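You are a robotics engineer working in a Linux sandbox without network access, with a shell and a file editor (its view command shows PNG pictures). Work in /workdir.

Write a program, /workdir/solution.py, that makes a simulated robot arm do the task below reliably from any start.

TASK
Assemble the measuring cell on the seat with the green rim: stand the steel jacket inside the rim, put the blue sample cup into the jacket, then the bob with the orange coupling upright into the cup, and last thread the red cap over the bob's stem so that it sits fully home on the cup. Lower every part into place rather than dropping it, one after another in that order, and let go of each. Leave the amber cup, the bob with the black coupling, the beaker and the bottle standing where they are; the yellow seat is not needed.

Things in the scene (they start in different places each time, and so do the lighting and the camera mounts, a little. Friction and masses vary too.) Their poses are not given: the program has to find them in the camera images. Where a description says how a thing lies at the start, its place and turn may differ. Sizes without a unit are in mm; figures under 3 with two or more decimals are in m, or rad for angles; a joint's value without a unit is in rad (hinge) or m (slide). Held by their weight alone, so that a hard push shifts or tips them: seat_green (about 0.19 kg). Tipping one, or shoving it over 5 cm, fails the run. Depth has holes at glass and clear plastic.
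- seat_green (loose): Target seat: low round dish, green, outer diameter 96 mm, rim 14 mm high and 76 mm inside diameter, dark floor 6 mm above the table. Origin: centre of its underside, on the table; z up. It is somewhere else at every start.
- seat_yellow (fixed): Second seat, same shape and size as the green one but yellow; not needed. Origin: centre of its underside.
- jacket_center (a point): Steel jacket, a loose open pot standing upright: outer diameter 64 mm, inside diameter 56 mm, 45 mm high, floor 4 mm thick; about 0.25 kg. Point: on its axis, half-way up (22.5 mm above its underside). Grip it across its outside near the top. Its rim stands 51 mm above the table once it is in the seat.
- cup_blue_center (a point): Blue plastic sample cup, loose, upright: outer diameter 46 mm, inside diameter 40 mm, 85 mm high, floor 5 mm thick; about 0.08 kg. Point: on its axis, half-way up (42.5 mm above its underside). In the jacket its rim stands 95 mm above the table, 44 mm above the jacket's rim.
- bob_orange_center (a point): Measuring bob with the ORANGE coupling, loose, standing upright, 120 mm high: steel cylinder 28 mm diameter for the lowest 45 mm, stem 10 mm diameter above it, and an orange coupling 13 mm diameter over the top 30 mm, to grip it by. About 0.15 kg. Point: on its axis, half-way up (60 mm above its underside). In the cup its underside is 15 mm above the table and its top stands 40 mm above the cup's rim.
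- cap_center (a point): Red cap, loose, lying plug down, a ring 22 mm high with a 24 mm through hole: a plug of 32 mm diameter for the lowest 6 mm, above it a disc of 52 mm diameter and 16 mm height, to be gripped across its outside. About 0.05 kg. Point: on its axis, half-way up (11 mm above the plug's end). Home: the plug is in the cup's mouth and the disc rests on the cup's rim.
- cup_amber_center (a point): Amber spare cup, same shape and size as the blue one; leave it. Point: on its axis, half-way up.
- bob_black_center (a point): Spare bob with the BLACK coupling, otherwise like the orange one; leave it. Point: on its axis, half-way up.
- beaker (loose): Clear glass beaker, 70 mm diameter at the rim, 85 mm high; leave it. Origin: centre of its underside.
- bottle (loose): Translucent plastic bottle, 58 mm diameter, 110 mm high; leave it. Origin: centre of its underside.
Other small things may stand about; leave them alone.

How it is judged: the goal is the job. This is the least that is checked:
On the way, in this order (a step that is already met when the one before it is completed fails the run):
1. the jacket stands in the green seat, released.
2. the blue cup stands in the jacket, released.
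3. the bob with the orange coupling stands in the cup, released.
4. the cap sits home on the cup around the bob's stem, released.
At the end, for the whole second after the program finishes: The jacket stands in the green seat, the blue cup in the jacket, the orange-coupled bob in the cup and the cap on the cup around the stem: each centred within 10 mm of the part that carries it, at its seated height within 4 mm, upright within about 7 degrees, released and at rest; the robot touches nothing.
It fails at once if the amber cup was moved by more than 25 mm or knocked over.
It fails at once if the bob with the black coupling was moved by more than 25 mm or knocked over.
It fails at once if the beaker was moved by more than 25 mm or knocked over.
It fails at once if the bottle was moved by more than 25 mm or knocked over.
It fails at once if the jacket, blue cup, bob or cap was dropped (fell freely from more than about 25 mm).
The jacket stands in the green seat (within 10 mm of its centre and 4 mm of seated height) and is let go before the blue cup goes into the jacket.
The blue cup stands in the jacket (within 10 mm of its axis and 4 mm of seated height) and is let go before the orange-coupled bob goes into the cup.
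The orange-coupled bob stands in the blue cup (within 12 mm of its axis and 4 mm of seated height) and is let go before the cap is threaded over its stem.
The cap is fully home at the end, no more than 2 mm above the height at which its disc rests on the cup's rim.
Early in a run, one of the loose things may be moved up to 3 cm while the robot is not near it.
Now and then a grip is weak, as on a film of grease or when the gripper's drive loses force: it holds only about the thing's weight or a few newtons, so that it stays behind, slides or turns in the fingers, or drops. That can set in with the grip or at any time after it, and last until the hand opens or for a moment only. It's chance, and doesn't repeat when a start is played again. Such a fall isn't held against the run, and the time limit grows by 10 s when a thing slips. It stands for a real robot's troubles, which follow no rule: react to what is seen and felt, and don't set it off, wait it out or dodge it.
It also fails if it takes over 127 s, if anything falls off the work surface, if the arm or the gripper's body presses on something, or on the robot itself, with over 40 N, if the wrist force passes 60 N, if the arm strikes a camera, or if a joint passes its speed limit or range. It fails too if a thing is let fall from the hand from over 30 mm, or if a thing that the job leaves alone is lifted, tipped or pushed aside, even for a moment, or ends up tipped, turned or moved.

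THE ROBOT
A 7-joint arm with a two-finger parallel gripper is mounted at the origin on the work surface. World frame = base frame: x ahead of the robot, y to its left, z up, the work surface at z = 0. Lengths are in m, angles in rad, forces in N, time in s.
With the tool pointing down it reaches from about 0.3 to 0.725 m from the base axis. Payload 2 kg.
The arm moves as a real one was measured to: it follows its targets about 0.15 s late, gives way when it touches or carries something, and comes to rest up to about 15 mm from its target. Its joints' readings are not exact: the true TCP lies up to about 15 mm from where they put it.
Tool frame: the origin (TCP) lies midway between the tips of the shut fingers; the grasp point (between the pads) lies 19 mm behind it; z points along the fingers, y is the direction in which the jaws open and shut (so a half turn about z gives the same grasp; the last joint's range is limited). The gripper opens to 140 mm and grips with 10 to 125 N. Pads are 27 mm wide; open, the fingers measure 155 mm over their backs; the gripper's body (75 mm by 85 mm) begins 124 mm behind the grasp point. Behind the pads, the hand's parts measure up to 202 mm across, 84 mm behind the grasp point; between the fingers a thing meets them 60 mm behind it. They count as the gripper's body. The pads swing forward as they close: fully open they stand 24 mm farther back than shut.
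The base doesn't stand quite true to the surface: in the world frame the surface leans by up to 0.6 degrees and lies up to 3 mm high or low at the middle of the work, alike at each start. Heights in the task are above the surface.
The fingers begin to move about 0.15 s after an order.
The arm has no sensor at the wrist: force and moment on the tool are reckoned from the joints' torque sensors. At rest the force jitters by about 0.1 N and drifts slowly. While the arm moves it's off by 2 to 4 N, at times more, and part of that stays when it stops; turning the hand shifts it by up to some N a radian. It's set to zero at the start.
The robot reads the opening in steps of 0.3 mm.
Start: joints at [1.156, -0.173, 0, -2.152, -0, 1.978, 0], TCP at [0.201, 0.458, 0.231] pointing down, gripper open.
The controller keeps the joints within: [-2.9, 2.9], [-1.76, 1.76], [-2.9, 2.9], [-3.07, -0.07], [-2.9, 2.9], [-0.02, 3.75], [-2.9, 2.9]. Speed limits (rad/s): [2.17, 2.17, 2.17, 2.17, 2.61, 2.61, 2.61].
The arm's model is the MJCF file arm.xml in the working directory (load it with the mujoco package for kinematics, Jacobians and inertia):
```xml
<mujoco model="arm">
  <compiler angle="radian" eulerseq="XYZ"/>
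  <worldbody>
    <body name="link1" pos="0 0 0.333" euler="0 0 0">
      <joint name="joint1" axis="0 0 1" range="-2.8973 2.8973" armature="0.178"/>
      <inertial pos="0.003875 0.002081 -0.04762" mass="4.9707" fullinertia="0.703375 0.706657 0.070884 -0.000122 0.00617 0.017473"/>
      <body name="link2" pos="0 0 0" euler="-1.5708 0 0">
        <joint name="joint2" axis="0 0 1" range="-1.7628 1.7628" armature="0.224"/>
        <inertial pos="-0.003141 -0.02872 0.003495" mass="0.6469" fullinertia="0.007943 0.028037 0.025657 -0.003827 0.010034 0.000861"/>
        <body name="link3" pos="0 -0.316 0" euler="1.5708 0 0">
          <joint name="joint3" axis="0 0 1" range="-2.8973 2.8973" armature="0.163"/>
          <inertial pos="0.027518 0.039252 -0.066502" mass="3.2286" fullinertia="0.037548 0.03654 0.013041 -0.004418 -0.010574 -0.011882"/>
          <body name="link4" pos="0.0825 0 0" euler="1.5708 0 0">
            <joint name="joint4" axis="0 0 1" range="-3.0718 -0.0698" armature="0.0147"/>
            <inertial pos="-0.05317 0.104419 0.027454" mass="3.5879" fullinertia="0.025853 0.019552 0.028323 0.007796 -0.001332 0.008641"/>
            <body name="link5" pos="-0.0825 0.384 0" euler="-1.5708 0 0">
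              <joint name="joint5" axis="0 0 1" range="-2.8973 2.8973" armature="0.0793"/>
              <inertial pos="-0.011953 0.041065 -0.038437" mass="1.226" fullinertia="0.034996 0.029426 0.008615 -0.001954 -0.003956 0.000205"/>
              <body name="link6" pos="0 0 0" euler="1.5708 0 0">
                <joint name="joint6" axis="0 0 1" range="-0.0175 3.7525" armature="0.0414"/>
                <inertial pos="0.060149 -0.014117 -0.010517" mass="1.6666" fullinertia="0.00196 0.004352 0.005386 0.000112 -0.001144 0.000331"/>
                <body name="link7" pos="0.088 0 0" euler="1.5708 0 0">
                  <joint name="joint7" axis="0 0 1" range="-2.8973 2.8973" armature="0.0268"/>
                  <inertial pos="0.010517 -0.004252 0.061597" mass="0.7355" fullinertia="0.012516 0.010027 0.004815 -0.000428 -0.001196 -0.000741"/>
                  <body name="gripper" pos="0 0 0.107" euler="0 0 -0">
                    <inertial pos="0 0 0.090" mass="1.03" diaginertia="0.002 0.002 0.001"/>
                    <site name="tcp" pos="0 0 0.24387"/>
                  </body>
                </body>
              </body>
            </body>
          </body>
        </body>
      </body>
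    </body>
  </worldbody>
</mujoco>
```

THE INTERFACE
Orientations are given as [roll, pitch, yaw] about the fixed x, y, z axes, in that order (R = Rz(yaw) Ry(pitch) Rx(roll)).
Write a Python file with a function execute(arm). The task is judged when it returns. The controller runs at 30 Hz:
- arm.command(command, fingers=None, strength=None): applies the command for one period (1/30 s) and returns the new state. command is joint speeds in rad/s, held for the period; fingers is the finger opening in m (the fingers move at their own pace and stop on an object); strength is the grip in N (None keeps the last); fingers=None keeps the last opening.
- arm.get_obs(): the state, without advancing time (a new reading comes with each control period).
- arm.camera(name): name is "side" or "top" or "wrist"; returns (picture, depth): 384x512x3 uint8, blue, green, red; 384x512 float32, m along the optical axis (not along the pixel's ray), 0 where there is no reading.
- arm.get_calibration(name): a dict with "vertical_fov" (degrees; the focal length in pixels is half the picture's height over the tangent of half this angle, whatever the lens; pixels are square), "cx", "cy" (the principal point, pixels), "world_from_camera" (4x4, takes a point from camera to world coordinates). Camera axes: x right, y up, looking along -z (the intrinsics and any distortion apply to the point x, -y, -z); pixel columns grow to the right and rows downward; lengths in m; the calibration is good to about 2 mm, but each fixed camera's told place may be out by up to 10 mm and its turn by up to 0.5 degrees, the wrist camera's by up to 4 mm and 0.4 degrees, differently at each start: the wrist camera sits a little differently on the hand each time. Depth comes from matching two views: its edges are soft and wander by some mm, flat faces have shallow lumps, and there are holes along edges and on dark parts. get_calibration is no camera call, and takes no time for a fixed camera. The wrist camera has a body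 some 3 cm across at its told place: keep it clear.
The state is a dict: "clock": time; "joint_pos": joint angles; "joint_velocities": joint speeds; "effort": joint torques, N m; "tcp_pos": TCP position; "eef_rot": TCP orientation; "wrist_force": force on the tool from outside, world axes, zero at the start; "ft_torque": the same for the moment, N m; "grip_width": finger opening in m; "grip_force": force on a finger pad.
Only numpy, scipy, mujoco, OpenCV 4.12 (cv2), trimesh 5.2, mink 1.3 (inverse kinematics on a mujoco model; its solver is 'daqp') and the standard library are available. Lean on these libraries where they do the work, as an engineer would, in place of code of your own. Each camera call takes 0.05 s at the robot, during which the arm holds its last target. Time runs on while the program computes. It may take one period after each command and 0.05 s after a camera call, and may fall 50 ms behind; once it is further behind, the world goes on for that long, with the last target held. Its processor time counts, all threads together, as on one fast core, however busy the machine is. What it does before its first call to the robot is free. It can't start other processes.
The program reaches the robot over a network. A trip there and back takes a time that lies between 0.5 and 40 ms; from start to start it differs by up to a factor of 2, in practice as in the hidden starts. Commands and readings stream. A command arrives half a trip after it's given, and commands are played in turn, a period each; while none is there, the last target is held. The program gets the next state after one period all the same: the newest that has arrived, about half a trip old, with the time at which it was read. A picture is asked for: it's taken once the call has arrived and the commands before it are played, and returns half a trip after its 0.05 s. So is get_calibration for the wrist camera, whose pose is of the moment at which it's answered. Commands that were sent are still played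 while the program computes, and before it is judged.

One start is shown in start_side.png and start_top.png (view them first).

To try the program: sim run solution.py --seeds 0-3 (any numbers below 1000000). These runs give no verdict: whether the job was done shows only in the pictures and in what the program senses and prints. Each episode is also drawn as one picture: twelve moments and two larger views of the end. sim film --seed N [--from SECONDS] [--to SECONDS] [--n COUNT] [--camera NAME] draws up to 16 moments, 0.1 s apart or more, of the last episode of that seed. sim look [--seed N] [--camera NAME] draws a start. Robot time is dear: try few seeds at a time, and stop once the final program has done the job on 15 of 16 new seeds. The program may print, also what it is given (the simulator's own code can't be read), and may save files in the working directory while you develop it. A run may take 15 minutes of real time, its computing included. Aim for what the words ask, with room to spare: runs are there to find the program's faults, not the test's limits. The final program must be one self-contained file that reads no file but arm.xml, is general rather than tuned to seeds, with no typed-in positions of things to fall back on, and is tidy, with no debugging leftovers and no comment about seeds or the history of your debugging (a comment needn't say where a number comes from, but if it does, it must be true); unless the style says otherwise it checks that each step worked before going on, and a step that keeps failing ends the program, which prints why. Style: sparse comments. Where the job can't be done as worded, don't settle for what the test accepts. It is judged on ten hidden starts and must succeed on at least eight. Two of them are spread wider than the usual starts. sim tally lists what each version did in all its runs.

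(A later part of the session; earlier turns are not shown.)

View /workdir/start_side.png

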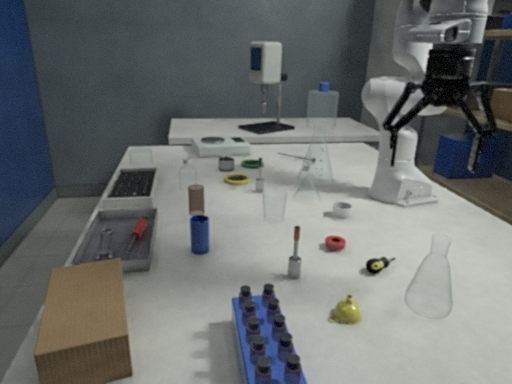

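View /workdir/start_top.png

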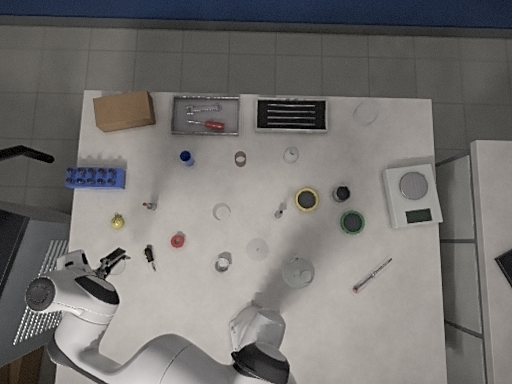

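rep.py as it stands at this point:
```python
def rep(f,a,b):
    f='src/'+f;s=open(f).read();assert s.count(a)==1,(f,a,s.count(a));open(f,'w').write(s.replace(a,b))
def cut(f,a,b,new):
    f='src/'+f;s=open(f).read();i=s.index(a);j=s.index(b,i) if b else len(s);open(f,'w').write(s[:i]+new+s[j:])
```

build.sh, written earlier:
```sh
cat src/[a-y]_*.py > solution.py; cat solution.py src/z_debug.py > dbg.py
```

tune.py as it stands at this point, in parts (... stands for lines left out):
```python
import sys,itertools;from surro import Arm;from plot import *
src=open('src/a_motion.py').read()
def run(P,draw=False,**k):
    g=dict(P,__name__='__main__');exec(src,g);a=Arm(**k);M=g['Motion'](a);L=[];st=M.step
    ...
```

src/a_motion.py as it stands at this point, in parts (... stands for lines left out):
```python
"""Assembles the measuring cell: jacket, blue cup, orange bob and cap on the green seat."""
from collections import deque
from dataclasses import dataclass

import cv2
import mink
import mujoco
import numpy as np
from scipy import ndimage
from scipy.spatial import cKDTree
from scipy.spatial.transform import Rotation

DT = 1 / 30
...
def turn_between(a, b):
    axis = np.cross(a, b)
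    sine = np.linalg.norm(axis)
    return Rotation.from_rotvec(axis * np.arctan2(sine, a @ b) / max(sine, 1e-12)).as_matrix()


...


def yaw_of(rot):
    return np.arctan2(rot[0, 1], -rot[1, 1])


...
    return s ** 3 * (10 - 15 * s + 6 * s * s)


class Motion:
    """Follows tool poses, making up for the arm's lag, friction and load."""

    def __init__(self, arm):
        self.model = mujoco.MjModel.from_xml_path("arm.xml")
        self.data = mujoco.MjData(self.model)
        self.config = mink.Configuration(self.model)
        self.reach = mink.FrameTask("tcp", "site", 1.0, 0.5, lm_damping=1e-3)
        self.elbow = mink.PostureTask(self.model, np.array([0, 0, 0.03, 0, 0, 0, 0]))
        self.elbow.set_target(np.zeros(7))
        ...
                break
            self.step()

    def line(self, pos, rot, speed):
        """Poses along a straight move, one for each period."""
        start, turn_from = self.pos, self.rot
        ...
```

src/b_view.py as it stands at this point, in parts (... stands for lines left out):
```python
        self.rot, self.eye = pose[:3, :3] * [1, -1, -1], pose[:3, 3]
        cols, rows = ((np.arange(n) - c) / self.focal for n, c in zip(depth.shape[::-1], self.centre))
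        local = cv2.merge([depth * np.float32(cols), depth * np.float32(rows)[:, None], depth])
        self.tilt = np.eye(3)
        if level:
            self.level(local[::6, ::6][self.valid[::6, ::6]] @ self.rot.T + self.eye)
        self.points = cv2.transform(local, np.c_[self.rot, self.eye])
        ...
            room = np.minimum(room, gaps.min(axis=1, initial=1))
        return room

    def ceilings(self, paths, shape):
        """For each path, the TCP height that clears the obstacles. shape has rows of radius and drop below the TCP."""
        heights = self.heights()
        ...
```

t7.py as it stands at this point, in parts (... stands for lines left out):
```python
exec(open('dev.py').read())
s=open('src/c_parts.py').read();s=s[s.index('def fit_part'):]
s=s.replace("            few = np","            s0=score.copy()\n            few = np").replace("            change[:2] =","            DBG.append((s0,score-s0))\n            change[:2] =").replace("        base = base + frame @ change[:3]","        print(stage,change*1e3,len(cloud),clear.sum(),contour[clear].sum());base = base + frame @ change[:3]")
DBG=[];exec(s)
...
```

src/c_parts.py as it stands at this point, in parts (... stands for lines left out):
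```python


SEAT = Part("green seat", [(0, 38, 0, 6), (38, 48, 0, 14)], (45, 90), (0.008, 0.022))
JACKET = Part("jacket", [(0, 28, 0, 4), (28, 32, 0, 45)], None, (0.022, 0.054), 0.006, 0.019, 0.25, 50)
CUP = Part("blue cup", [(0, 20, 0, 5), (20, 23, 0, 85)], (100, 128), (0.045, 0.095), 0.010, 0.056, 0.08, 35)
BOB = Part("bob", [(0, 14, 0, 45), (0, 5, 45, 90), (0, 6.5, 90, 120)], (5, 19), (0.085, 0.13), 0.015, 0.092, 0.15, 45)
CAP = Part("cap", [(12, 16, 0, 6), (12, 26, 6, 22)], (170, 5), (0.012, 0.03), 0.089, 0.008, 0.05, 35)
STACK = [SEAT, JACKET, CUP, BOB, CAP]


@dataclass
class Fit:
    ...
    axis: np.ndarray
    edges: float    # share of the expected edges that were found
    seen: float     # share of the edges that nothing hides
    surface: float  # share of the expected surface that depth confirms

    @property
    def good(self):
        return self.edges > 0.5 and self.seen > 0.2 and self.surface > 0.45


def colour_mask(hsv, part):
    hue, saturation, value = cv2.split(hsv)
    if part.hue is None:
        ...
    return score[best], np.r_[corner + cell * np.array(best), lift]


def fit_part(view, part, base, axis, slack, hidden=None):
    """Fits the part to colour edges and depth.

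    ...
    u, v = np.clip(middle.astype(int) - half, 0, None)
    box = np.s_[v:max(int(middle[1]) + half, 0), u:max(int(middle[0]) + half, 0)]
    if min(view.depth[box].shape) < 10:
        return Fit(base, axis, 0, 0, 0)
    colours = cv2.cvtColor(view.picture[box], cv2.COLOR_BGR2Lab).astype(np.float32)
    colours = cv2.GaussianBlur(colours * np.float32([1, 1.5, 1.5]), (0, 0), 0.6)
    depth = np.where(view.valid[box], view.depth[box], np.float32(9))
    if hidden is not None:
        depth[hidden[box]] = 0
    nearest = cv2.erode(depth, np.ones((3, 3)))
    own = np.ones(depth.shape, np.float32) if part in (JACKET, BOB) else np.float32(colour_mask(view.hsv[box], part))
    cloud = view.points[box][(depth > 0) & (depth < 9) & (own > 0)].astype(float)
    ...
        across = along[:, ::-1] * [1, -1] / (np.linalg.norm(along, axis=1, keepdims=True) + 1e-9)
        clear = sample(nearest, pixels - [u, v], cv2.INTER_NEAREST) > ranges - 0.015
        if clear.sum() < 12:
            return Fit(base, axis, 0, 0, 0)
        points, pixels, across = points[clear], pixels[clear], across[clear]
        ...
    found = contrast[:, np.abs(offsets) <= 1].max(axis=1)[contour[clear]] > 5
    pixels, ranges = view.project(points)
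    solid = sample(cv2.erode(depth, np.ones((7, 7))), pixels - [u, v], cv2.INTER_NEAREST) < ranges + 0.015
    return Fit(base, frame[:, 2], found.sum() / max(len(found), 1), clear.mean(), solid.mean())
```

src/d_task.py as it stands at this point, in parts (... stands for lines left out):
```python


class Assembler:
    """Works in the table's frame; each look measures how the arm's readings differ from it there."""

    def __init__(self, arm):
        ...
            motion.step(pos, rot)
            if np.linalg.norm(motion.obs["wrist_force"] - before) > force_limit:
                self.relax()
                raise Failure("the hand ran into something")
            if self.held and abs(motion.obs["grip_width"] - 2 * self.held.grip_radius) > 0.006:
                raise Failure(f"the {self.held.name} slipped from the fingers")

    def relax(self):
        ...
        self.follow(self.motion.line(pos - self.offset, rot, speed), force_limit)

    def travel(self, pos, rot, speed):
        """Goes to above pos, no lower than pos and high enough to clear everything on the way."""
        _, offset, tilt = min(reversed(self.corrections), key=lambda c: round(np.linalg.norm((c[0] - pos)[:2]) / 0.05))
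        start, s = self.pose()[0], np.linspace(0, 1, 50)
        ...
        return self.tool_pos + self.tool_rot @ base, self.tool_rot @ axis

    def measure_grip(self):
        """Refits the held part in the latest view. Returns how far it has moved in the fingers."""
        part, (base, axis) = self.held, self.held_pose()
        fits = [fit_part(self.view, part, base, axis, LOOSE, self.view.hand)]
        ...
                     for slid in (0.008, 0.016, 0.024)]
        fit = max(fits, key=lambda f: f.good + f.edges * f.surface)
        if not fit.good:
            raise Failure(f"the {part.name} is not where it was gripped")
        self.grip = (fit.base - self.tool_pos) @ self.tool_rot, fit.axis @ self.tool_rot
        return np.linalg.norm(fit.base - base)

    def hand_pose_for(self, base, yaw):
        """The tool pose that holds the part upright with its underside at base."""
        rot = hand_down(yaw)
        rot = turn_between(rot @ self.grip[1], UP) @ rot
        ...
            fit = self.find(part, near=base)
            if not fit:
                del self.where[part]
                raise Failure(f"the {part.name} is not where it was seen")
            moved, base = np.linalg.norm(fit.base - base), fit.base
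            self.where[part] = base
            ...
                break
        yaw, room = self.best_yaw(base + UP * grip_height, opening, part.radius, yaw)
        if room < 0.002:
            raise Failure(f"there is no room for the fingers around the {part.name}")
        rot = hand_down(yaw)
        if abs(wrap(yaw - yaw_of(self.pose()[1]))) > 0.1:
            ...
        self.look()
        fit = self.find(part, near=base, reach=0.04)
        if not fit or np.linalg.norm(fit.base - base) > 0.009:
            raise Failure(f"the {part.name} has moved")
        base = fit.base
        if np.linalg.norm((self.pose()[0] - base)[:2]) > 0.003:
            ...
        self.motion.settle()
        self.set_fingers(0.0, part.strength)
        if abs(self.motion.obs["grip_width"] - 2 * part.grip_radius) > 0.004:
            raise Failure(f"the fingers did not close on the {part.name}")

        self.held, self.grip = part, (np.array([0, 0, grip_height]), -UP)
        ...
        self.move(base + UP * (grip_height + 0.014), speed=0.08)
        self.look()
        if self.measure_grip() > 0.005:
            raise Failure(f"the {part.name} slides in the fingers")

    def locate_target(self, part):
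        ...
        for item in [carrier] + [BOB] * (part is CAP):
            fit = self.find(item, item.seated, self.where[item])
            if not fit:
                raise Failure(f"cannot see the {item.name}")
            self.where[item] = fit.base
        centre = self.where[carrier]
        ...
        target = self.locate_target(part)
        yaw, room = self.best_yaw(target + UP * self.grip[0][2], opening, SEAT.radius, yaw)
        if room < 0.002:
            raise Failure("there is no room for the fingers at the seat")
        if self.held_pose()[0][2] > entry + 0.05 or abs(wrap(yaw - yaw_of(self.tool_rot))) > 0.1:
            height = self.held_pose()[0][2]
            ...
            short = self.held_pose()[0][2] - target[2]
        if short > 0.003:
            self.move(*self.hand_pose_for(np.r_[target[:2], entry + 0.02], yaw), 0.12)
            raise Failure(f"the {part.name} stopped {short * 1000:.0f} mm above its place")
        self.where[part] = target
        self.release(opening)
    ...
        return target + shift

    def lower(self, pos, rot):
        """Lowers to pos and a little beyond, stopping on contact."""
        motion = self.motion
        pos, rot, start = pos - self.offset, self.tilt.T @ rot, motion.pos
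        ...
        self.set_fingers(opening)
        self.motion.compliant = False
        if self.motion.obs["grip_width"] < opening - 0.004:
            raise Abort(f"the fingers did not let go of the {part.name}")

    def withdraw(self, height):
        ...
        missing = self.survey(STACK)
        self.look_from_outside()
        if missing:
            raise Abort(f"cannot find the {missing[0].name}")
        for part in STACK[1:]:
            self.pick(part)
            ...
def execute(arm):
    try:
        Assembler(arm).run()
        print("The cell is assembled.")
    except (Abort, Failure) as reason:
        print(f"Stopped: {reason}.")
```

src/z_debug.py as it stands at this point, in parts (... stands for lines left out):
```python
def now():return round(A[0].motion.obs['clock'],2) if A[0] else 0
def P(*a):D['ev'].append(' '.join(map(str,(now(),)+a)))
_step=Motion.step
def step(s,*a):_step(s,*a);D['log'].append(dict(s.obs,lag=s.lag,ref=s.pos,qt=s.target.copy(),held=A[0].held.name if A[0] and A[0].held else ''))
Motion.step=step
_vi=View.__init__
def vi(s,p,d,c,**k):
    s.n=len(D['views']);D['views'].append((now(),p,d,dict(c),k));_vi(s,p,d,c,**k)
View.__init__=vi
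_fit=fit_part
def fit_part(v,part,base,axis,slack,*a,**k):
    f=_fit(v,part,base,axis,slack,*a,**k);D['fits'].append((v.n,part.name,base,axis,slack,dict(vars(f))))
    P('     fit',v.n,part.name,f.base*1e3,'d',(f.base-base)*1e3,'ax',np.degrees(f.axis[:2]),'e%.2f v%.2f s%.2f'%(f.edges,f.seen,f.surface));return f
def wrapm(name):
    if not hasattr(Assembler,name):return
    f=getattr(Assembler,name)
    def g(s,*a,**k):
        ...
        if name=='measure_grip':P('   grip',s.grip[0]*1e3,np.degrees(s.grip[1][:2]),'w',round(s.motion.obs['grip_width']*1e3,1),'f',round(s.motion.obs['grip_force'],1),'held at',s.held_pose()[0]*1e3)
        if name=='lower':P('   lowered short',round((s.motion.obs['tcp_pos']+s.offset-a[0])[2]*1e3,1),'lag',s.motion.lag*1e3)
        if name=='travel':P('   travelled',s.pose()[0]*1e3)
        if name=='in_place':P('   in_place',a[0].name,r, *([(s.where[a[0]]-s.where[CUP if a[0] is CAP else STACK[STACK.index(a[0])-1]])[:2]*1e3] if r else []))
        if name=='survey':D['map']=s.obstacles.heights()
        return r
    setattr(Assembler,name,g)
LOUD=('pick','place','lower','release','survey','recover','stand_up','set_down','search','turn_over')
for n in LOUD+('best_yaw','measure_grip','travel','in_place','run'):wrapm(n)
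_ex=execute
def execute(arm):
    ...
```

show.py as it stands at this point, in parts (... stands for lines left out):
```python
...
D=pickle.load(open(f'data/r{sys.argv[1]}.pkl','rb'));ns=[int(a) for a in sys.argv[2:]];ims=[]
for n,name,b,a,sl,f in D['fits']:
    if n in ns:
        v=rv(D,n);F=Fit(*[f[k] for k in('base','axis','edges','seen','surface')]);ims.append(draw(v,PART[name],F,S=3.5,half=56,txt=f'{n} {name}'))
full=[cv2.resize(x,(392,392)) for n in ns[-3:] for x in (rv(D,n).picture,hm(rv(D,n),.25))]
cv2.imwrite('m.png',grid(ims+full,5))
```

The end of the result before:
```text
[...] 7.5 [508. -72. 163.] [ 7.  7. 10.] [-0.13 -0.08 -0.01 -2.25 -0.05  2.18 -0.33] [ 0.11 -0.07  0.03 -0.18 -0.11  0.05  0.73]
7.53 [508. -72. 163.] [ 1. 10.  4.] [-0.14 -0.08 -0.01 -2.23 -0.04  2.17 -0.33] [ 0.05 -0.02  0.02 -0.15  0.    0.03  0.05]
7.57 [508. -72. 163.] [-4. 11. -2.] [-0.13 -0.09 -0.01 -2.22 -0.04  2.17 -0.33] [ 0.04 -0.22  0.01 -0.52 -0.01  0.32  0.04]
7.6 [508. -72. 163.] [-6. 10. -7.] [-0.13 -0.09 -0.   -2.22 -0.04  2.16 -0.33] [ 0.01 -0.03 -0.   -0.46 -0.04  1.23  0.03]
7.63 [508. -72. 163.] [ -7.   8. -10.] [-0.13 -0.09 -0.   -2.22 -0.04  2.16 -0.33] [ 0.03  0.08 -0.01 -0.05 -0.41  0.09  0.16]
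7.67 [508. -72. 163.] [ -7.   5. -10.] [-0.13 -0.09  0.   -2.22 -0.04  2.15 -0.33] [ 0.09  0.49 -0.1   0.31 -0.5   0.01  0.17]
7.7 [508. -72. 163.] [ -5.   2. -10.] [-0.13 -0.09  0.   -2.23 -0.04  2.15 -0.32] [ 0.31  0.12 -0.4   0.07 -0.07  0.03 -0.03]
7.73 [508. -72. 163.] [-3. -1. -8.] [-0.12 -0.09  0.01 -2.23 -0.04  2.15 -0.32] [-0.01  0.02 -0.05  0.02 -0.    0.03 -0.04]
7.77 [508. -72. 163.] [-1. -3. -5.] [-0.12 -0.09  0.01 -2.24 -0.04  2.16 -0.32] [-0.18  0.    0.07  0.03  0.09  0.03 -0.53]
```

```bash
cd /workdir; python - <<'E'
from rep import *
f='a_motion.py'
rep(f,"from scipy.spatial import cKDTree\n","from scipy.interpolate import CubicSpline\n")
rep(f,"        self.config = mink.Configuration(self.model)\n","        self.config, self.trial = mink.Configuration(self.model), mink.Configuration(self.model)\n")
rep(f,"class Motion:",'''def line(start, goal):
    """A straight path between two poses, as a function of 0..1."""
    turn = Rotation.from_matrix(goal[1] @ start[1].T).as_rotvec()
    return lambda s: (start[0] + s * (goal[0] - start[0]), Rotation.from_rotvec(s * turn).as_matrix() @ start[1])


def detour(s, bulge):
    return bulge[0] * np.sin(np.pi * s) + bulge[1] * np.sin(2 * np.pi * s)


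def arc(start, goal, bulge=(0, 0)):
    """A path around the base, which keeps the hand away from it and joint 7 in range."""
    def split(pos, rot):
        yaw = yaw_of(rot)
        lean = Rotation.from_matrix(hand_down(yaw).T @ rot).as_rotvec()
        return np.r_[np.hypot(*pos[:2]), bearing(pos), pos[2], wrap(yaw - bearing(pos)), lean]

    def pose(s):
        radius, angle, z, yaw, *lean = a + s * (b - a)
        radius += detour(s, bulge)
        return (np.array([radius * np.cos(angle), radius * np.sin(angle), z]),
                hand_down(angle + yaw) @ Rotation.from_rotvec(lean).as_matrix())

    a, b = split(*start), split(*goal)
    return pose


class Motion:''')
rep(f,"    return np.arctan2(rot[0, 1], -rot[1, 1])","    level = turn_between(rot[:, 2], -UP) @ rot\n    return bearing(level[:, 0])")
cut(f,"    def line(self",None,'''    def duration(self, path, speed, accel):
        """The time in which the arm can follow the path, or infinity if it is out of reach."""
        self.trial.update(self.refs[-1])
        knots, rows = np.linspace(0, 1, 13), []
        for s in knots:
            pos, rot = path(s)
            rows.append(np.r_[pos, self.solve(self.trial, pos, rot, 3)])
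            if np.abs(self.reach.compute_error(self.trial)).max() > 0.003:
                return np.inf
        course = CubicSpline(knots, rows)(ease(np.linspace(0, 1, 61)))
        v, a = np.diff(course, axis=0) * 60, np.diff(course, 2, axis=0) * 3600
        return max(0.25, np.linalg.norm(v[:, :3], axis=1).max() / speed, (np.abs(v[:, 3:]) / MAX_COMMAND).max() / 0.65,
                   np.sqrt(np.linalg.norm(a[:, :3], axis=1).max() / accel), np.sqrt(np.abs(a[:, 3:]).max() / 4.5))
''')
f='b_view.py'
cut(f,"    def ceilings(",None,'''    def ceiling(self, shape):
        """The TCP height that clears the obstacles, by cell. shape has rows of radius and drop below the TCP."""
        heights = np.float32(self.heights())
        sizes = [2 * int(radius / self.CELL[0] + 0.5) + 1 for radius, _ in shape]
        return np.max([cv2.dilate(heights, cv2.getStructuringElement(cv2.MORPH_ELLIPSE, (size, size))) + drop
                       for size, (_, drop) in zip(sizes, shape)], axis=0)

    def at(self, grid, xy):
        cells = (xy - self.CORNER[:2]) / self.CELL[:2]
        return ndimage.map_coordinates(grid, np.moveaxis(cells, -1, 0), order=0, mode="nearest")
''')
f='c_parts.py'
rep(f,'JACKET = Part("jacket", [(0, 28, 0, 4), (28, 32, 0, 45)], None, (0.022, 0.054), 0.006, 0.019,','# The jacket\'s floor shows in depth at 8 mm, though the cup rests at 4 mm.\nJACKET = Part("jacket", [(0, 28, 0, 8), (28, 32, 0, 45)], None, (0.022, 0.054), 0.006, 0.016,')
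rep(f,"0.010, 0.056,","0.010, 0.05,")
rep(f,"0.015, 0.092,","0.015, 0.088,")
rep(f,"STACK = [SEAT, JACKET, CUP, BOB, CAP]\n","STACK = [SEAT, JACKET, CUP, BOB, CAP]\nCARRIER = {JACKET: SEAT, CUP: JACKET, BOB: CUP, CAP: CUP}\n")
rep(f,'''    surface: float  # share of the expected surface that depth confirms
''','''    surface: float  # share of the edges that depth confirms
    match: float    # share of the depth points near the part that lie on it
''')
s=open('src/'+f).read().replace("Fit(base, axis, 0, 0, 0)","Fit(base, axis, 0, 0, 0, 0)").replace("solid.mean())","solid.mean(),\n               np.sum(gap < 0.0015) / max(len(gap), 30))");open('src/'+f,'w').write(s)
E
cat > src/d_task.py <<'E'


STANDING = (0.003, 0.0001, 0.001)
LOOSE = (0.002, 0.006, 0.06)
ATTEMPTS = 5


def stack_top(part):
    """Height of the cell before this part goes on."""
    return max(item.seated + item.top for item in STACK[:STACK.index(part)])


class Assembler:
    """Works in the table's frame; each look measures how the arm's readings differ from it there."""

    def __init__(self, arm):
        self.arm, self.motion, self.obstacles = arm, Motion(arm), Obstacles()
        self.where = {}
        self.held = self.grip = self.cell_yaw = None
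        self.corrections = []
        self.offset, self.tilt = np.zeros(3), np.eye(3)
        self.calibrate()

    def calibrate(self):
        picture, depth = self.arm.camera("wrist")
        calibration = dict(self.arm.get_calibration("wrist"))
        tool = np.eye(4)
        tool[:3, 3], tool[:3, :3] = self.motion.tool()
        calibration["world_from_camera"] = np.linalg.inv(tool) @ calibration["world_from_camera"]
        view = View(picture, depth, calibration, level=False)
        self.mount_rot, self.told_eye = view.rot, view.eye
        self.mount_eye = view.eye - fingertip_offset(view)

    # Seeing

    def look(self, settle=True):
        if settle:
            self.motion.settle()
        picture, depth = self.arm.camera("wrist")
        calibration = self.arm.get_calibration("wrist")
        self.view = view = View(picture, depth, calibration)
        self.tool_rot = view.rot @ self.mount_rot.T
        self.tool_pos = view.eye - self.tool_rot @ self.mount_eye
        read_pos = np.array(calibration["world_from_camera"])[:3, 3] - view.tilt.T @ self.tool_rot @ self.told_eye
        self.offset, self.tilt = self.tool_pos - read_pos, view.tilt
        self.corrections.append((self.tool_pos, self.offset, self.tilt))
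        local = cv2.transform(view.points, np.c_[self.tool_rot.T, -self.tool_rot.T @ self.tool_pos])
        x, y, z = np.abs(local[..., 0]), np.abs(local[..., 1]), local[..., 2]
        half = self.motion.obs["grip_width"] / 2
        fingers = (z < 0) & (x < 0.022) & (y > half - 0.001) & (y < half + 0.012)
        view.hand = view.valid & (fingers | (z < -0.05) & (x < 0.045) & (y < 0.11))

    def look_from_outside(self):
        for name, margin in (("top", 4), ("side", 5)):
            self.obstacles.carve(View(*self.arm.camera(name), self.arm.get_calibration(name)), margin)
        self.obstacles.drop_floaters()

    def look_around(self):
        """Looks with an empty hand, and brings the obstacles up to date."""
        self.look()
        self.obstacles.update(self.view, cv2.dilate(np.uint8(self.view.hand), np.ones((15, 15))) > 0)

    def find(self, part, lift=0.0, near=None, reach=0.06):
        """The part standing upright at this height, if the latest view shows it."""
        score, base = spot(self.view, part, lift, near, reach)
        if score < (0.45 if part is JACKET else 0.3):
            return None
        fit = fit_part(self.view, part, base, UP, STANDING)
        fit.score = score
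        return fit if fit.good else None

    def sweep(self, radius=0.59):
        """Looks over the work area, yielding after each look."""
        angles = np.linspace(0.7, -0.7, 4)
        for angle in angles if bearing(self.motion.pos) > 0 else angles[::-1]:
            self.withdraw(0.2)
            pos = np.array([radius * np.cos(angle), radius * np.sin(angle), 0.3])
            self.follow(arc((self.motion.pos, self.motion.rot), (pos, hand_down(angle))), 0.7)
            self.look_around()
            yield

    def survey(self):
        best = {}
        for radius in (0.59, 0.47):
            for _ in self.sweep(radius):
                for part in STACK:
                    fit = self.find(part)
                    if fit and 0.28 < np.hypot(*fit.base[:2]) < 0.78 and fit.score > best.get(part, 0):
                        best[part], self.where[part] = fit.score, fit
            if len(best) == len(STACK):
                return
        raise Abort("cannot find the " + " or the ".join(part.name for part in STACK if part not in best))

    def search(self, part):
        """Finds a part that has got away, first where the hand is."""
        self.withdraw(0.24)
        self.motion.fingers = FULL_OPENING
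        self.motion.wait(0.6)
        self.look_around()
        for _ in chain([None], self.sweep(), self.sweep(0.47)):
            fit = find_anyhow(self.view, part)
            if fit:
                self.where[part] = fit
                return
        raise Abort(f"cannot find the {part.name} again")

    # Moving

    def pose(self):
        return self.motion.pos + self.offset, self.tilt @ self.motion.rot

    def check(self, force, force_limit):
        obs = self.motion.obs
        if np.linalg.norm(obs["wrist_force"] - force) > force_limit:
            self.follow(line((self.motion.pos, self.motion.rot), self.motion.tool()), 0.3, np.inf)
            raise Failure("the hand ran into something")
        return not self.held or obs["grip_width"] > 2 * self.held.grip_radius - 0.007

    def follow(self, path, speed, force_limit=22):
        """Follows a path in the arm's own frame. Brakes if the held part is lost."""
        duration = self.motion.duration(path, speed, 0.8 if self.held else 1.6)
        if duration == np.inf:
            raise Failure("the hand cannot reach there")
        force, time, pace = self.motion.obs["wrist_force"].copy(), 0.0, 1.0
        while time < duration and pace > 0:
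            time += pace * DT
            self.motion.step(*path(ease(time / duration)))
            if pace < 1 or not self.check(force, force_limit):
                pace -= 0.08
        if pace < 1:
            raise Failure(f"the {self.held.name} slipped from the fingers")

    def move(self, pos, rot=None, speed=0.25, force_limit=22):
        rot = self.motion.rot if rot is None else self.tilt.T @ rot
        self.follow(line((self.motion.pos, self.motion.rot), (pos - self.offset, rot)), speed, force_limit)

    def withdraw(self, height):
        pos = self.pose()[0]
        if pos[2] < height - 0.002:
            self.move(np.r_[pos[:2], height], speed=0.3)

    def route(self, pos):
        """The detour and the height that take the hand to pos, low and over as few things as may be."""
        start, s = self.pose()[0], np.linspace(0, 1, 80)
        angles = bearing(start) + s * (bearing(pos) - bearing(start))
        bulges = np.array(list(product((0, 0.04, 0.08, 0.13, 0.18, -0.04, -0.08, -0.13), (0, 0.03, -0.03, 0.06, -0.06))))
        radii = np.interp(s, [0, 1], [np.hypot(*start[:2]), np.hypot(*pos[:2])]) + detour(s, bulges.T[..., None])
        paths = radii[..., None] * np.c_[np.cos(angles), np.sin(angles)]
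        half = max(self.motion.obs["grip_width"], self.motion.fingers or 0) / 2
        shape = [(half + 0.03, 0), (half + 0.055, -0.05), (0.135, -0.19)]
        below = 0
        if self.held:
            shape.append((self.held.radius + 0.022, self.grip[0][2]))
            below = (self.obstacles.at(self.obstacles.ceiling([(self.held.radius + 0.02, 0)]), paths) > 0).mean(axis=1)
        heights = np.maximum(self.obstacles.at(self.obstacles.ceiling(shape), paths).max(axis=1) + 0.02, pos[2])
        lengths = np.linalg.norm(np.diff(paths, axis=1), axis=2).sum(axis=1)
        cost = heights + 0.4 * lengths + 0.4 * below * lengths + 0.1 * np.abs(bulges).sum(axis=1)
        usable = ((radii.min(axis=1) > 0.38) & (radii.max(axis=1) < 0.7)
                  & (np.abs(bulges) @ [1, 2] < 0.22 * np.ptp(angles)))
        usable[0] = True
        best = np.argmin(np.where(usable, cost, np.inf))
        return bulges[best], min(heights[best], 0.31)

    def travel(self, pos, rot):
        """Goes to above pos, no lower than pos and high enough to clear everything on the way."""
        _, offset, tilt = min(reversed(self.corrections), key=lambda c: np.linalg.norm((c[0] - pos)[:2]) // 0.04)
        bulge, height = self.route(pos)
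        self.withdraw(height)
        goal = np.r_[pos[:2], height] - offset, tilt.T @ rot
        self.follow(arc((self.motion.pos, self.motion.rot), goal, bulge), 0.4 if self.held else 0.7)
        self.offset, self.tilt = offset, tilt

    def best_yaw(self, tcp, opening, own_radius, liked):
        """The hand's yaw nearest to liked that leaves it room, and how much room it leaves."""
        turns = wrap(liked - bearing(tcp)) + np.linspace(-3.5, 3.5, 81)
        yaws = bearing(tcp) + turns[np.abs(turns) < 1.8]
        room = self.obstacles.clearances(tcp, opening, yaws, own_radius)
        best = np.argmax(np.minimum(room, 0.026) - 0.003 * np.abs(wrap(yaws - liked)))
        return yaws[best], room[best]

    def set_fingers(self, opening, strength=None):
        motion = self.motion
        motion.fingers, motion.strength = opening, strength or motion.strength
        motion.wait(0.27)
        for _ in range(30):
            width = motion.obs["grip_width"]
            motion.wait(2 * DT)
            if abs(motion.obs["grip_width"] - width) < 0.0004:
                break

    def lower(self, pos, rot):
        """Lowers to pos and a little beyond, stopping on contact."""
        motion = self.motion
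        pos, rot, start = pos - self.offset, self.tilt.T @ rot, motion.pos
        length, force = start[2] - pos[2], motion.obs["wrist_force"].copy()
        done = speed = 0.0
        motion.compliant = True
        try:
            while done < length + 0.007 and motion.lag[2] > -0.0042:
                speed = min(speed + 0.2 * DT, 0.07, np.sqrt(0.016 ** 2 + 0.25 * max(length - 0.004 - done, 0)))
                done += speed * DT
                motion.step(start + ease(done / 0.006) * (pos - start) * [1, 1, 0] - UP * done, rot)
                if not self.check(force, 22):
                    raise Failure(f"the {self.held.name} slipped from the fingers")
            motion.wait(0.1)
            self.move(np.r_[motion.pos[:2], motion.obs["tcp_pos"][2] - 0.0015] + self.offset)
        finally:
            motion.compliant = False

    # Handling

    def held_pose(self):
        base, axis = self.grip
        return self.tool_pos + self.tool_rot @ base, self.tool_rot @ axis

    def hand_pose_for(self, base, yaw):
        """The tool pose that holds the part upright with its underside at base."""
        rot = hand_down(yaw)
        rot = turn_between(rot @ self.grip[1], UP) @ rot
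        return base - rot @ self.grip[0], rot

    def measure_grip(self):
        """Refits the held part in the latest view. Returns how far it has moved in the fingers."""
        part, (base, axis) = self.held, self.held_pose()
        fit = fit_part(self.view, part, base, axis, LOOSE)
        if not fit.sure or np.linalg.norm(fit.base - base) > 0.003:
            fits = [fit]
            for slid, turned in product((0.005, 0.015, 0.025), (0, -0.2, 0.2)):
                turn = Rotation.from_rotvec(turned * self.tool_rot[:, 1])
                guess = self.tool_pos + turn.apply(base - slid * axis - self.tool_pos)
                fits.append(fit_part(self.view, part, guess, turn.apply(axis), LOOSE))
            fit = max(fits, key=lambda f: f.quality)
            fit = fit_part(self.view, part, fit.base, fit.axis, LOOSE)
        if not fit.good:
            raise Failure(f"the {part.name} is not where it was gripped")
        self.grip = (fit.base - self.tool_pos) @ self.tool_rot, fit.axis @ self.tool_rot
        return np.linalg.norm(fit.base - base)

    def take_hold(self, part, fit):
        """Shuts the fingers on the part, lifts it a little and checks that it has come along."""
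        self.motion.settle()
        self.set_fingers(0.0, part.strength)
        if abs(self.motion.obs["grip_width"] - 2 * part.grip_radius) > 0.005:
            raise Failure(f"the fingers did not close on the {part.name}")
        pos, rot = self.pose()
        self.held, self.grip = part, ((fit.base - pos) @ rot, fit.axis @ rot)
        self.motion.weight = 9.81 * part.mass
        self.move(pos + UP * 0.012, speed=0.08)
        self.look()
        if self.measure_grip() > 0.005:
            self.lower(pos, rot)
            self.release()
            raise Failure(f"the {part.name} slides in the fingers")

    def release(self):
        part, self.held, self.motion.weight = self.held, None, 0.0
        opening = 2 * part.grip_radius + 0.02
        self.motion.compliant = True
        self.set_fingers(opening)
        self.motion.compliant = False
        if self.motion.obs["grip_width"] < opening - 0.004:
            raise Abort(f"the fingers did not let go of the {part.name}")

    def refind(self, part, old):
        """The part's pose in the latest view, near where it was."""
        fit = None
        if abs(old.base[2]) < 0.003 and old.axis[2] > 0.998:
            fit = self.find(part, near=old.base)
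        fit = fit or find_anyhow(self.view, part, old)
        if not fit:
            del self.where[part]
            raise Failure(f"the {part.name} is not where it was seen")
        self.where[part] = fit
        return fit

    def pick(self, part):
        opening = 2 * part.grip_radius + 0.026
        depth = part.grip_at - setback(2 * part.grip_radius)
        self.motion.fingers = opening
        fit = self.where[part]
        yaw = bearing(fit.base) + wrap(yaw_of(self.motion.rot) - bearing(self.motion.pos)) / 2
        yaw, _ = self.best_yaw(fit.at(depth), opening, part.radius, yaw)
        for _ in range(3):
            self.travel(fit.at(part.top + 0.05), hand_down(yaw))
            self.look_around()
            old, old_yaw, fit = fit, yaw, self.refind(part, fit)
            yaw, room = self.best_yaw(fit.at(depth), opening, part.radius, yaw)
            if np.linalg.norm(fit.base - old.base) < 0.01 and abs(wrap(yaw - old_yaw)) < 0.2:
                break
        if room < 0.002:
            raise Failure(f"there is no room for the fingers around the {part.name}")
        rot = hand_down(yaw, fit.axis)
        self.move(fit.at(part.top + 0.012), rot, 0.3)
        self.look()
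        old, fit = fit, self.refind(part, fit)
        if np.linalg.norm(fit.base - old.base) > 0.009:
            raise Failure(f"the {part.name} has moved")
        if np.linalg.norm(np.cross(self.pose()[0] - fit.base, fit.axis)) > 0.003:
            self.move(fit.at(part.top + 0.01), rot)
        self.move(fit.at(depth), rot, 0.12, force_limit=12)
        self.take_hold(part, fit)

    def locate_carriers(self, part):
        for item in [CARRIER[part]] + [BOB] * (part is CAP):
            fit = self.find(item, item.seated, self.where[item].base)
            if not fit:
                raise Failure(f"cannot see the {item.name}")
            self.where[item] = fit

    def target(self, part):
        centre = self.where[CARRIER[part]].base
        if part is CAP:
            centre = centre + 0.4 * (self.where[BOB].at(BOB.top) - centre)
        return centre[:2]

    def place(self, part):
        def over_target(height):
            return self.hand_pose_for(np.r_[self.target(part), height], yaw)

        def cell_yaw(liked):
            tcp = np.r_[self.target(part), part.seated + self.grip[0][2]]
            return self.best_yaw(tcp, 2 * part.grip_radius + 0.02, SEAT.radius, liked)

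        entry, carrier = stack_top(part), CARRIER[part]
        yaw, room = cell_yaw(bearing(self.target(part)) if self.cell_yaw is None else self.cell_yaw)
        if self.cell_yaw is None or abs(wrap(yaw - self.cell_yaw)) > 0.01:
            # Stop past the cell to measure it, so that the part does not hide it from the camera.
            pos, rot = over_target(entry + 0.035)
            self.travel(pos + 0.035 * rot[:, 0], rot)
            self.look()
            self.measure_grip()
            self.locate_carriers(part)
            yaw, room = cell_yaw(yaw)
        if room < 0.002:
            raise Failure("there is no room for the fingers at the seat")
        self.cell_yaw = yaw
        self.travel(*over_target(entry + 0.02))
        self.move(*over_target(entry + 0.018))
        self.look()
        self.measure_grip()
        fit = fit_part(self.view, carrier, self.where[carrier].base, UP, STANDING)
        shift = np.linalg.norm(fit.base - self.where[carrier].base)
        if not fit.good or shift > 0.005:
            self.cell_yaw = None
            raise Failure(f"the {carrier.name} is not where it was seen")
        if part is not CAP:
            self.where[carrier] = fit
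        self.move(*over_target(entry + 0.008))
        self.motion.settle(0.001, 0.4)

        self.lower(*over_target(part.seated))
        self.look(settle=False)
        self.measure_grip()
        short = self.held_pose()[0][2] - part.seated
        if short > 0.0025:
            self.withdraw(self.pose()[0][2] + max(entry + 0.02 - self.held_pose()[0][2], 0.01))
            self.cell_yaw = None
            raise Failure(f"the {part.name} stopped {short * 1000:.0f} mm above its place")
        self.release()

    def inspect(self, part):
        """Whether the part sits in its place. Also measures the cell for the next part."""
        pos = np.r_[self.target(part), max(stack_top(part), part.seated + part.top) + 0.04]
        yaw = yaw_of(self.pose()[1]) if self.cell_yaw is None else self.cell_yaw
        self.withdraw(pos[2])
        if np.linalg.norm(self.pose()[0] - pos) > 0.02:
            self.travel(pos, hand_down(yaw))
        self.look_around()
        self.locate_carriers(part)
        fit = self.find(part, part.seated, pos, 0.015)
        if not fit:
            return False
        fit = fit_part(self.view, part, fit.base, UP, (0.002, 0.004, 0.03))
        seated = (fit.good and np.linalg.norm((fit.base - self.where[CARRIER[part]].base)[:2]) < 0.008
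                  and abs(fit.base[2] - part.seated) < (0.0015 if part is CAP else 0.003) and fit.axis[2] > np.cos(0.07))
        if seated:
            self.where[part] = fit
        return seated

    def recover(self, part):
        """Leaves the hand either clear and empty, or holding the part."""
        motion = self.motion
        motion.wait(0.2)
        gripping = abs(motion.obs["grip_width"] - 2 * part.grip_radius) < 0.006 and motion.fingers == 0
        if self.held and gripping:
            return
        if self.held:
            self.where.pop(part, None)
        self.held, motion.weight = None, 0.0
        self.set_fingers(2 * part.grip_radius + 0.026)
        self.withdraw(self.pose()[0][2] + 0.04)

    def assemble(self, part):
        for _ in range(ATTEMPTS):
            try:
                if not self.held:
                    if part not in self.where:
                        self.search(part)
                    home = np.r_[self.target(part), part.seated]
                    if np.linalg.norm(self.where[part].base - home) < 0.015 and self.inspect(part):
                        return
                    self.pick(part)
                self.place(part)
                if self.inspect(part):
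                    return
                del self.where[part]
                raise Failure(f"the {part.name} is not seated")
            except Failure as reason:
                print(f"Trying again: {reason}.")
                self.recover(part)
        raise Abort(f"the {part.name} could not be put in place in {ATTEMPTS} attempts")

    def run(self):
        self.look_from_outside()
        self.look_around()
        self.survey()
        self.look_from_outside()
        for part in STACK[1:]:
            self.assemble(part)


def execute(arm):
    try:
        Assembler(arm).run()
        print("The cell is assembled.")
    except (Abort, Failure) as reason:
        print(f"Stopped: {reason}.")
E
python - <<'E'
from rep import *
rep('a_motion.py',"from dataclasses import dataclass\n","from dataclasses import dataclass\nfrom itertools import chain, product\n")
f='c_parts.py'
rep(f,"def fit_part(view, part, base, axis, slack, hidden=None):","def fit_part(view, part, base, axis, slack):")
rep(f,"    if hidden is not None:\n        depth[hidden[box]] = 0\n","    depth[view.hand[box]] = 0\n")
rep('b_view.py',"        self.tilt = np.eye(3)\n","        self.tilt, self.hand = np.eye(3), np.zeros(depth.shape, bool)\n")
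rep(f,'''
    @property
    def good(self):
        return self.edges > 0.5 and self.seen > 0.2 and self.surface > 0.45
''','''    score: float = 0.0

    def at(self, height):
        return self.base + height * self.axis

    @property
    def good(self):
        return self.edges > 0.5 and self.seen > 0.2 and self.surface > 0.45

    @property
    def sure(self):
        return self.good and self.edges > 0.8 and self.surface > 0.85 and self.match > 0.55

    @property
    def quality(self):
        return self.good * self.edges * self.surface * self.match
''')
s=open('src/'+f).read()+'''

def find_anyhow(view, part, last=None):
    """The part in whatever pose it has come to rest, if the view shows it."""
    guesses = [(last.base, last.axis)] if last else []
    if part is JACKET:
        for lift in (0, 0.008, 0.016):
            score, base = spot(view, part, lift, last.base if last else None)
            if score > 0.25:
                guesses.append((base, UP))
    else:
        radius = np.hypot(view.points[..., 0], view.points[..., 1])
        mask = colour_mask(view.hsv, part) & (view.hsv[..., 1] > 55) & view.valid & ~view.hand
        mask &= (view.height > 0.005) & (view.height < 0.2) & (radius < 0.8)
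        if last:
            mask &= np.linalg.norm(view.points - np.float32(last.at(part.top / 2)), axis=2) < 0.11
        labels, count = ndimage.label(mask)
        sizes = np.bincount(labels.ravel())
        for label in 1 + np.argsort(-sizes[1:])[:4]:
            blob = view.points[labels == label]
            if len(blob) > 15 and np.ptp(np.percentile(blob[:, :2], [5, 95], axis=0), axis=0).max() < 0.11:
                guesses += poses_for(view, part, blob)
    fits = [fit_part(view, part, base, axis, (0.003, 0.01, 0.2)) for base, axis in guesses]
    fits = [fit_part(view, part, fit.base, fit.axis, (0.003, 0.01, 0.2))
            for fit in sorted(fits, key=lambda fit: -fit.quality)[:3]]
    return max((fit for fit in fits if fit.sure), key=lambda fit: fit.quality, default=None)


def poses_for(view, part, blob):
    """The poses of the part that best explain a patch of its colour."""
    centre, top = np.median(blob, axis=0), np.percentile(blob[:, 2], 95)
    near = view.valid & (view.height > 0.004) & (np.linalg.norm(view.points - centre, axis=2) < part.top)
    cloud = view.points[near & ~view.hand] if part is BOB else blob
    cloud = cloud[::len(cloud) // 200 + 1]
    painted = 0.105 if part is BOB else part.top / 2
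    poses = []
    for lean, count in ((0, 1), (0.3, 6), (0.6, 8), (np.pi / 2, 24), (np.pi, 1)):
        for heading in np.arange(count) * 2 * np.pi / count:
            axis = np.array([np.sin(lean) * np.cos(heading), np.sin(lean) * np.sin(heading), np.cos(lean)])
            base = centre - painted * axis
            base[2] = top - max(part.top * axis[2], 0) - part.grip_radius * np.sin(lean)
            frame = turn_between(UP, axis)
            shifts = np.array(list(product(np.linspace(-0.008, 0.008, 5), np.linspace(-0.008, 0.008, 5), [0])))
            gaps = part.distance((cloud[:, None] - base - shifts) @ frame, (view.eye - base) @ frame)
            scores = np.exp(-0.5 * (gaps / 0.003) ** 2).mean(axis=0)
            poses.append((scores.max(), base + shifts[scores.argmax()], axis))
    return [pose[1:] for pose in sorted(poses, key=lambda pose: -pose[0])[:5]]
'''
open('src/'+f,'w').write(s)
rep('a_motion.py','''    return Rotation.from_rotvec(axis * np.arctan2(sine, a @ b) / max(sine, 1e-12)).as_matrix()''','''    axis = axis / sine if sine > 1e-9 else np.array([1.0, 0, 0])
    return Rotation.from_rotvec(axis * np.arctan2(sine, a @ b)).as_matrix()''')
f='z_debug.py'
rep(f,"'e%.2f v%.2f s%.2f'%(f.edges,f.seen,f.surface)","'e%.2f v%.2f s%.2f m%.2f'%(f.edges,f.seen,f.surface,f.match)")
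rep(f,"np.degrees(f.axis[:2])","np.degrees(f.axis)")
cut(f,"        if name=='in_place'","        if name=='survey'","""        if name=='inspect':P('   in_place',a[0].name,r, *([(s.where[a[0]].base-s.where[CARRIER[a[0]]].base)[:2]*1e3] if r else []))
        if name=='route':P('   route',r[0]*1e3,round(r[1]*1e3))
        if name=='search':P('!! found',s.where[a[0]].base*1e3,s.where[a[0]].axis.round(2).tolist())
        if name=='measure_grip' and r>.0025:P('!! moved in hand',round(r*1e3,1))
""")
rep(f,"'in_place','run'","'inspect','run','route','follow','take_hold'")
rep(f,"def step(s,*a):_step(s,*a);","""INJECT={}
def step(s,*a):
    h=A[0] and A[0].held
    if h and h.name in INJECT:
        st=D.setdefault('inj'+h.name,[now(),0])
        if now()>st[0]+INJECT[h.name] and st[1]<3:
            if not st[1]:P('!! inject',h.name,A[0].pose()[0]*1e3)
            st[1]+=1;s.fingers=2*h.grip_radius+.008
        elif st[1] in(3,4,5,6,7,8):
            st[1]+=1
            if st[1]==9:s.fingers=0
    _step(s,*a);""")
E
sed -i "s/for k in('base','axis','edges','seen','surface')\])/for k in('base','axis','edges','seen','surface','match')])/" show.py
sh build.sh; sim run dbg.py --seeds 7-10
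```

```text
seed 7: ran (60.0 s, 2.05 s of it while the program computed)
  peaks (forces smoothed over 0.04 s; joint_speed as a share of its limit): {'wrist_N': 6.12, 'joint_speed': 0.59}
  printed:
    Trying again: cannot see the blue cup.
    Trying again: the bob is not where it was seen.
    Stopped: cannot find the bob again.
    id 4624 t 58.55
    20.22    in_place jacket True [0.2 0.2]
    32.42    in_place blue cup True [-0.3  0.6]
    43.97 !! inspect cannot see the blue cup
    46.12 !! pick the bob is not where it was seen
    57.87 !! search cannot find the bob again
seed 8: ran (52.36 s, 2.38 s of it while the program computed)
  peaks (forces smoothed over 0.04 s; joint_speed as a share of its limit): {'wrist_N': 7.99, 'joint_speed': 0.56}
  printed:
    Trying again: cannot see the jacket.
    Trying again: the blue cup is not where it was seen.
    Trying again: the hand cannot reach there.
    Trying again: the hand cannot reach there.
    Trying again: cannot see the jacket.
    Stopped: the blue cup could not be put in place in 5 attempts.
    id 8260 t 50.84
    17.23    in_place jacket True [ 0.  -0.1]
    21.62 !! moved in hand 4.0
    28.94 !! inspect cannot see the jacket
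    30.99 !! pick the blue cup is not where it was seen
    33.14 !! found [538.5 198.5  93.9] [-0.02, 0.01, -1.0]
    34.62 !! follow the hand cannot reach there
    36.41 !! follow the hand cannot reach there
    49.23 !! inspect cannot see the jacket
    50.21 !! run the blue cup could not be put in place in 5 attempts
seed 9: ran (72.97 s, 1.77 s of it while the program computed)
  peaks (forces smoothed over 0.04 s; joint_speed as a share of its limit): {'wrist_N': 7.18, 'joint_speed': 0.59}
  printed:
    Trying again: cannot see the blue cup.
    Trying again: the cap is not where it was seen.
    Trying again: cannot see the blue cup.
    Trying again: cannot see the blue cup.
    Trying again: cannot see the blue cup.
    Stopped: the cap could not be put in place in 5 attempts.
    id 6706 t 71.48
    19.64    in_place jacket True [0.3 0.4]
    30.51    in_place blue cup True [0.2 1.2]
    44.24    in_place bob True [-1.   0.3]
    57.99 !! inspect cannot see the blue cup
    60.91 !! pick the cap is not where it was seen
    65.09 !! found [ 496.5 -184.6   88.3] [-0.0, -0.01, 1.0]
    66.59 !! inspect cannot see the blue cup
    68.32 !! inspect cannot see the blue cup
    69.87 !! inspect cannot see the blue cup
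    70.85 !! run the cap could not be put in place in 5 attempts
seed 10: stopped at 100.79 s: the program stopped with an error, or used up its computing time (100.79 s, 2.82 s of it while the program computed)
  peaks (forces smoothed over 0.04 s; joint_speed as a share of its limit): {'wrist_N': 7.58, 'joint_speed': 0.6}
  printed:
    Traceback (most recent call last):
      File "/workdir/dbg.py", line 1109, in execute
        open(f'data/r{k}.txt','w').write('\n'.join(D['ev'])+'\n');pickle.dump(D,open(f'data/r{k}.pkl','wb'))
                                                                  ~~~~~~~~~~~^^^^^^^^^^^^^^^^^^^^^^^^^^^^^^^
    OSError: [Errno 27] File too large
    Trying again: the jacket slides in the fingers.
    Trying again: cannot see the jacket.
    Trying again: the blue cup is not where it was seen.
    Trying again: cannot see the blue cup.
    Trying again: the cap is not where it was seen.
    Trying again: cannot see the blue cup.
    Trying again: cannot see the blue cup.
    Trying again: cannot see the blue cup.
    Stopped: the cap could not be put in place in 5 attempts.
    id 6997 t 100.74
    11.19 !! moved in hand 13.3
    13.12 !! take_hold the jacket slides in the fingers
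    24.33    in_place jacket True [0.4 0.6]
    39.12 !! inspect cannot see the jacket
    42.6 !! pick the blue cup is not where it was seen
    48.27 !! found [387.6 411.7  94.2] [-0.01, -0.01, -1.0]
    61.74    in_place blue cup True [0.2 0.2]
    68.42 !! moved in hand 3.8
    72.93    in_place bob True [-0.3  1.1]
    85.72 !! inspect cannot see the blue cup
    88.27 !! pick the cap is not where it was seen
    94.34 !! found [387.9 411.8  88.6] [-0.01, 0.01, 1.0]
    95.83 !! inspect cannot see the blue cup
    97.58 !! inspect cannot see the blue cup
    99.12 !! inspect cannot see the blue cup
    100.11 !! run the cap could not be put in place in 5 attempts
seed 7 drawn, picture: /workdir/pics/film_19_7.png
seed 8 drawn, picture: /workdir/pics/film_19_8.png
seed 9 drawn, picture: /workdir/pics/film_19_9.png
seed 10 drawn, picture: /workdir/pics/film_19_10.png
4 run
```

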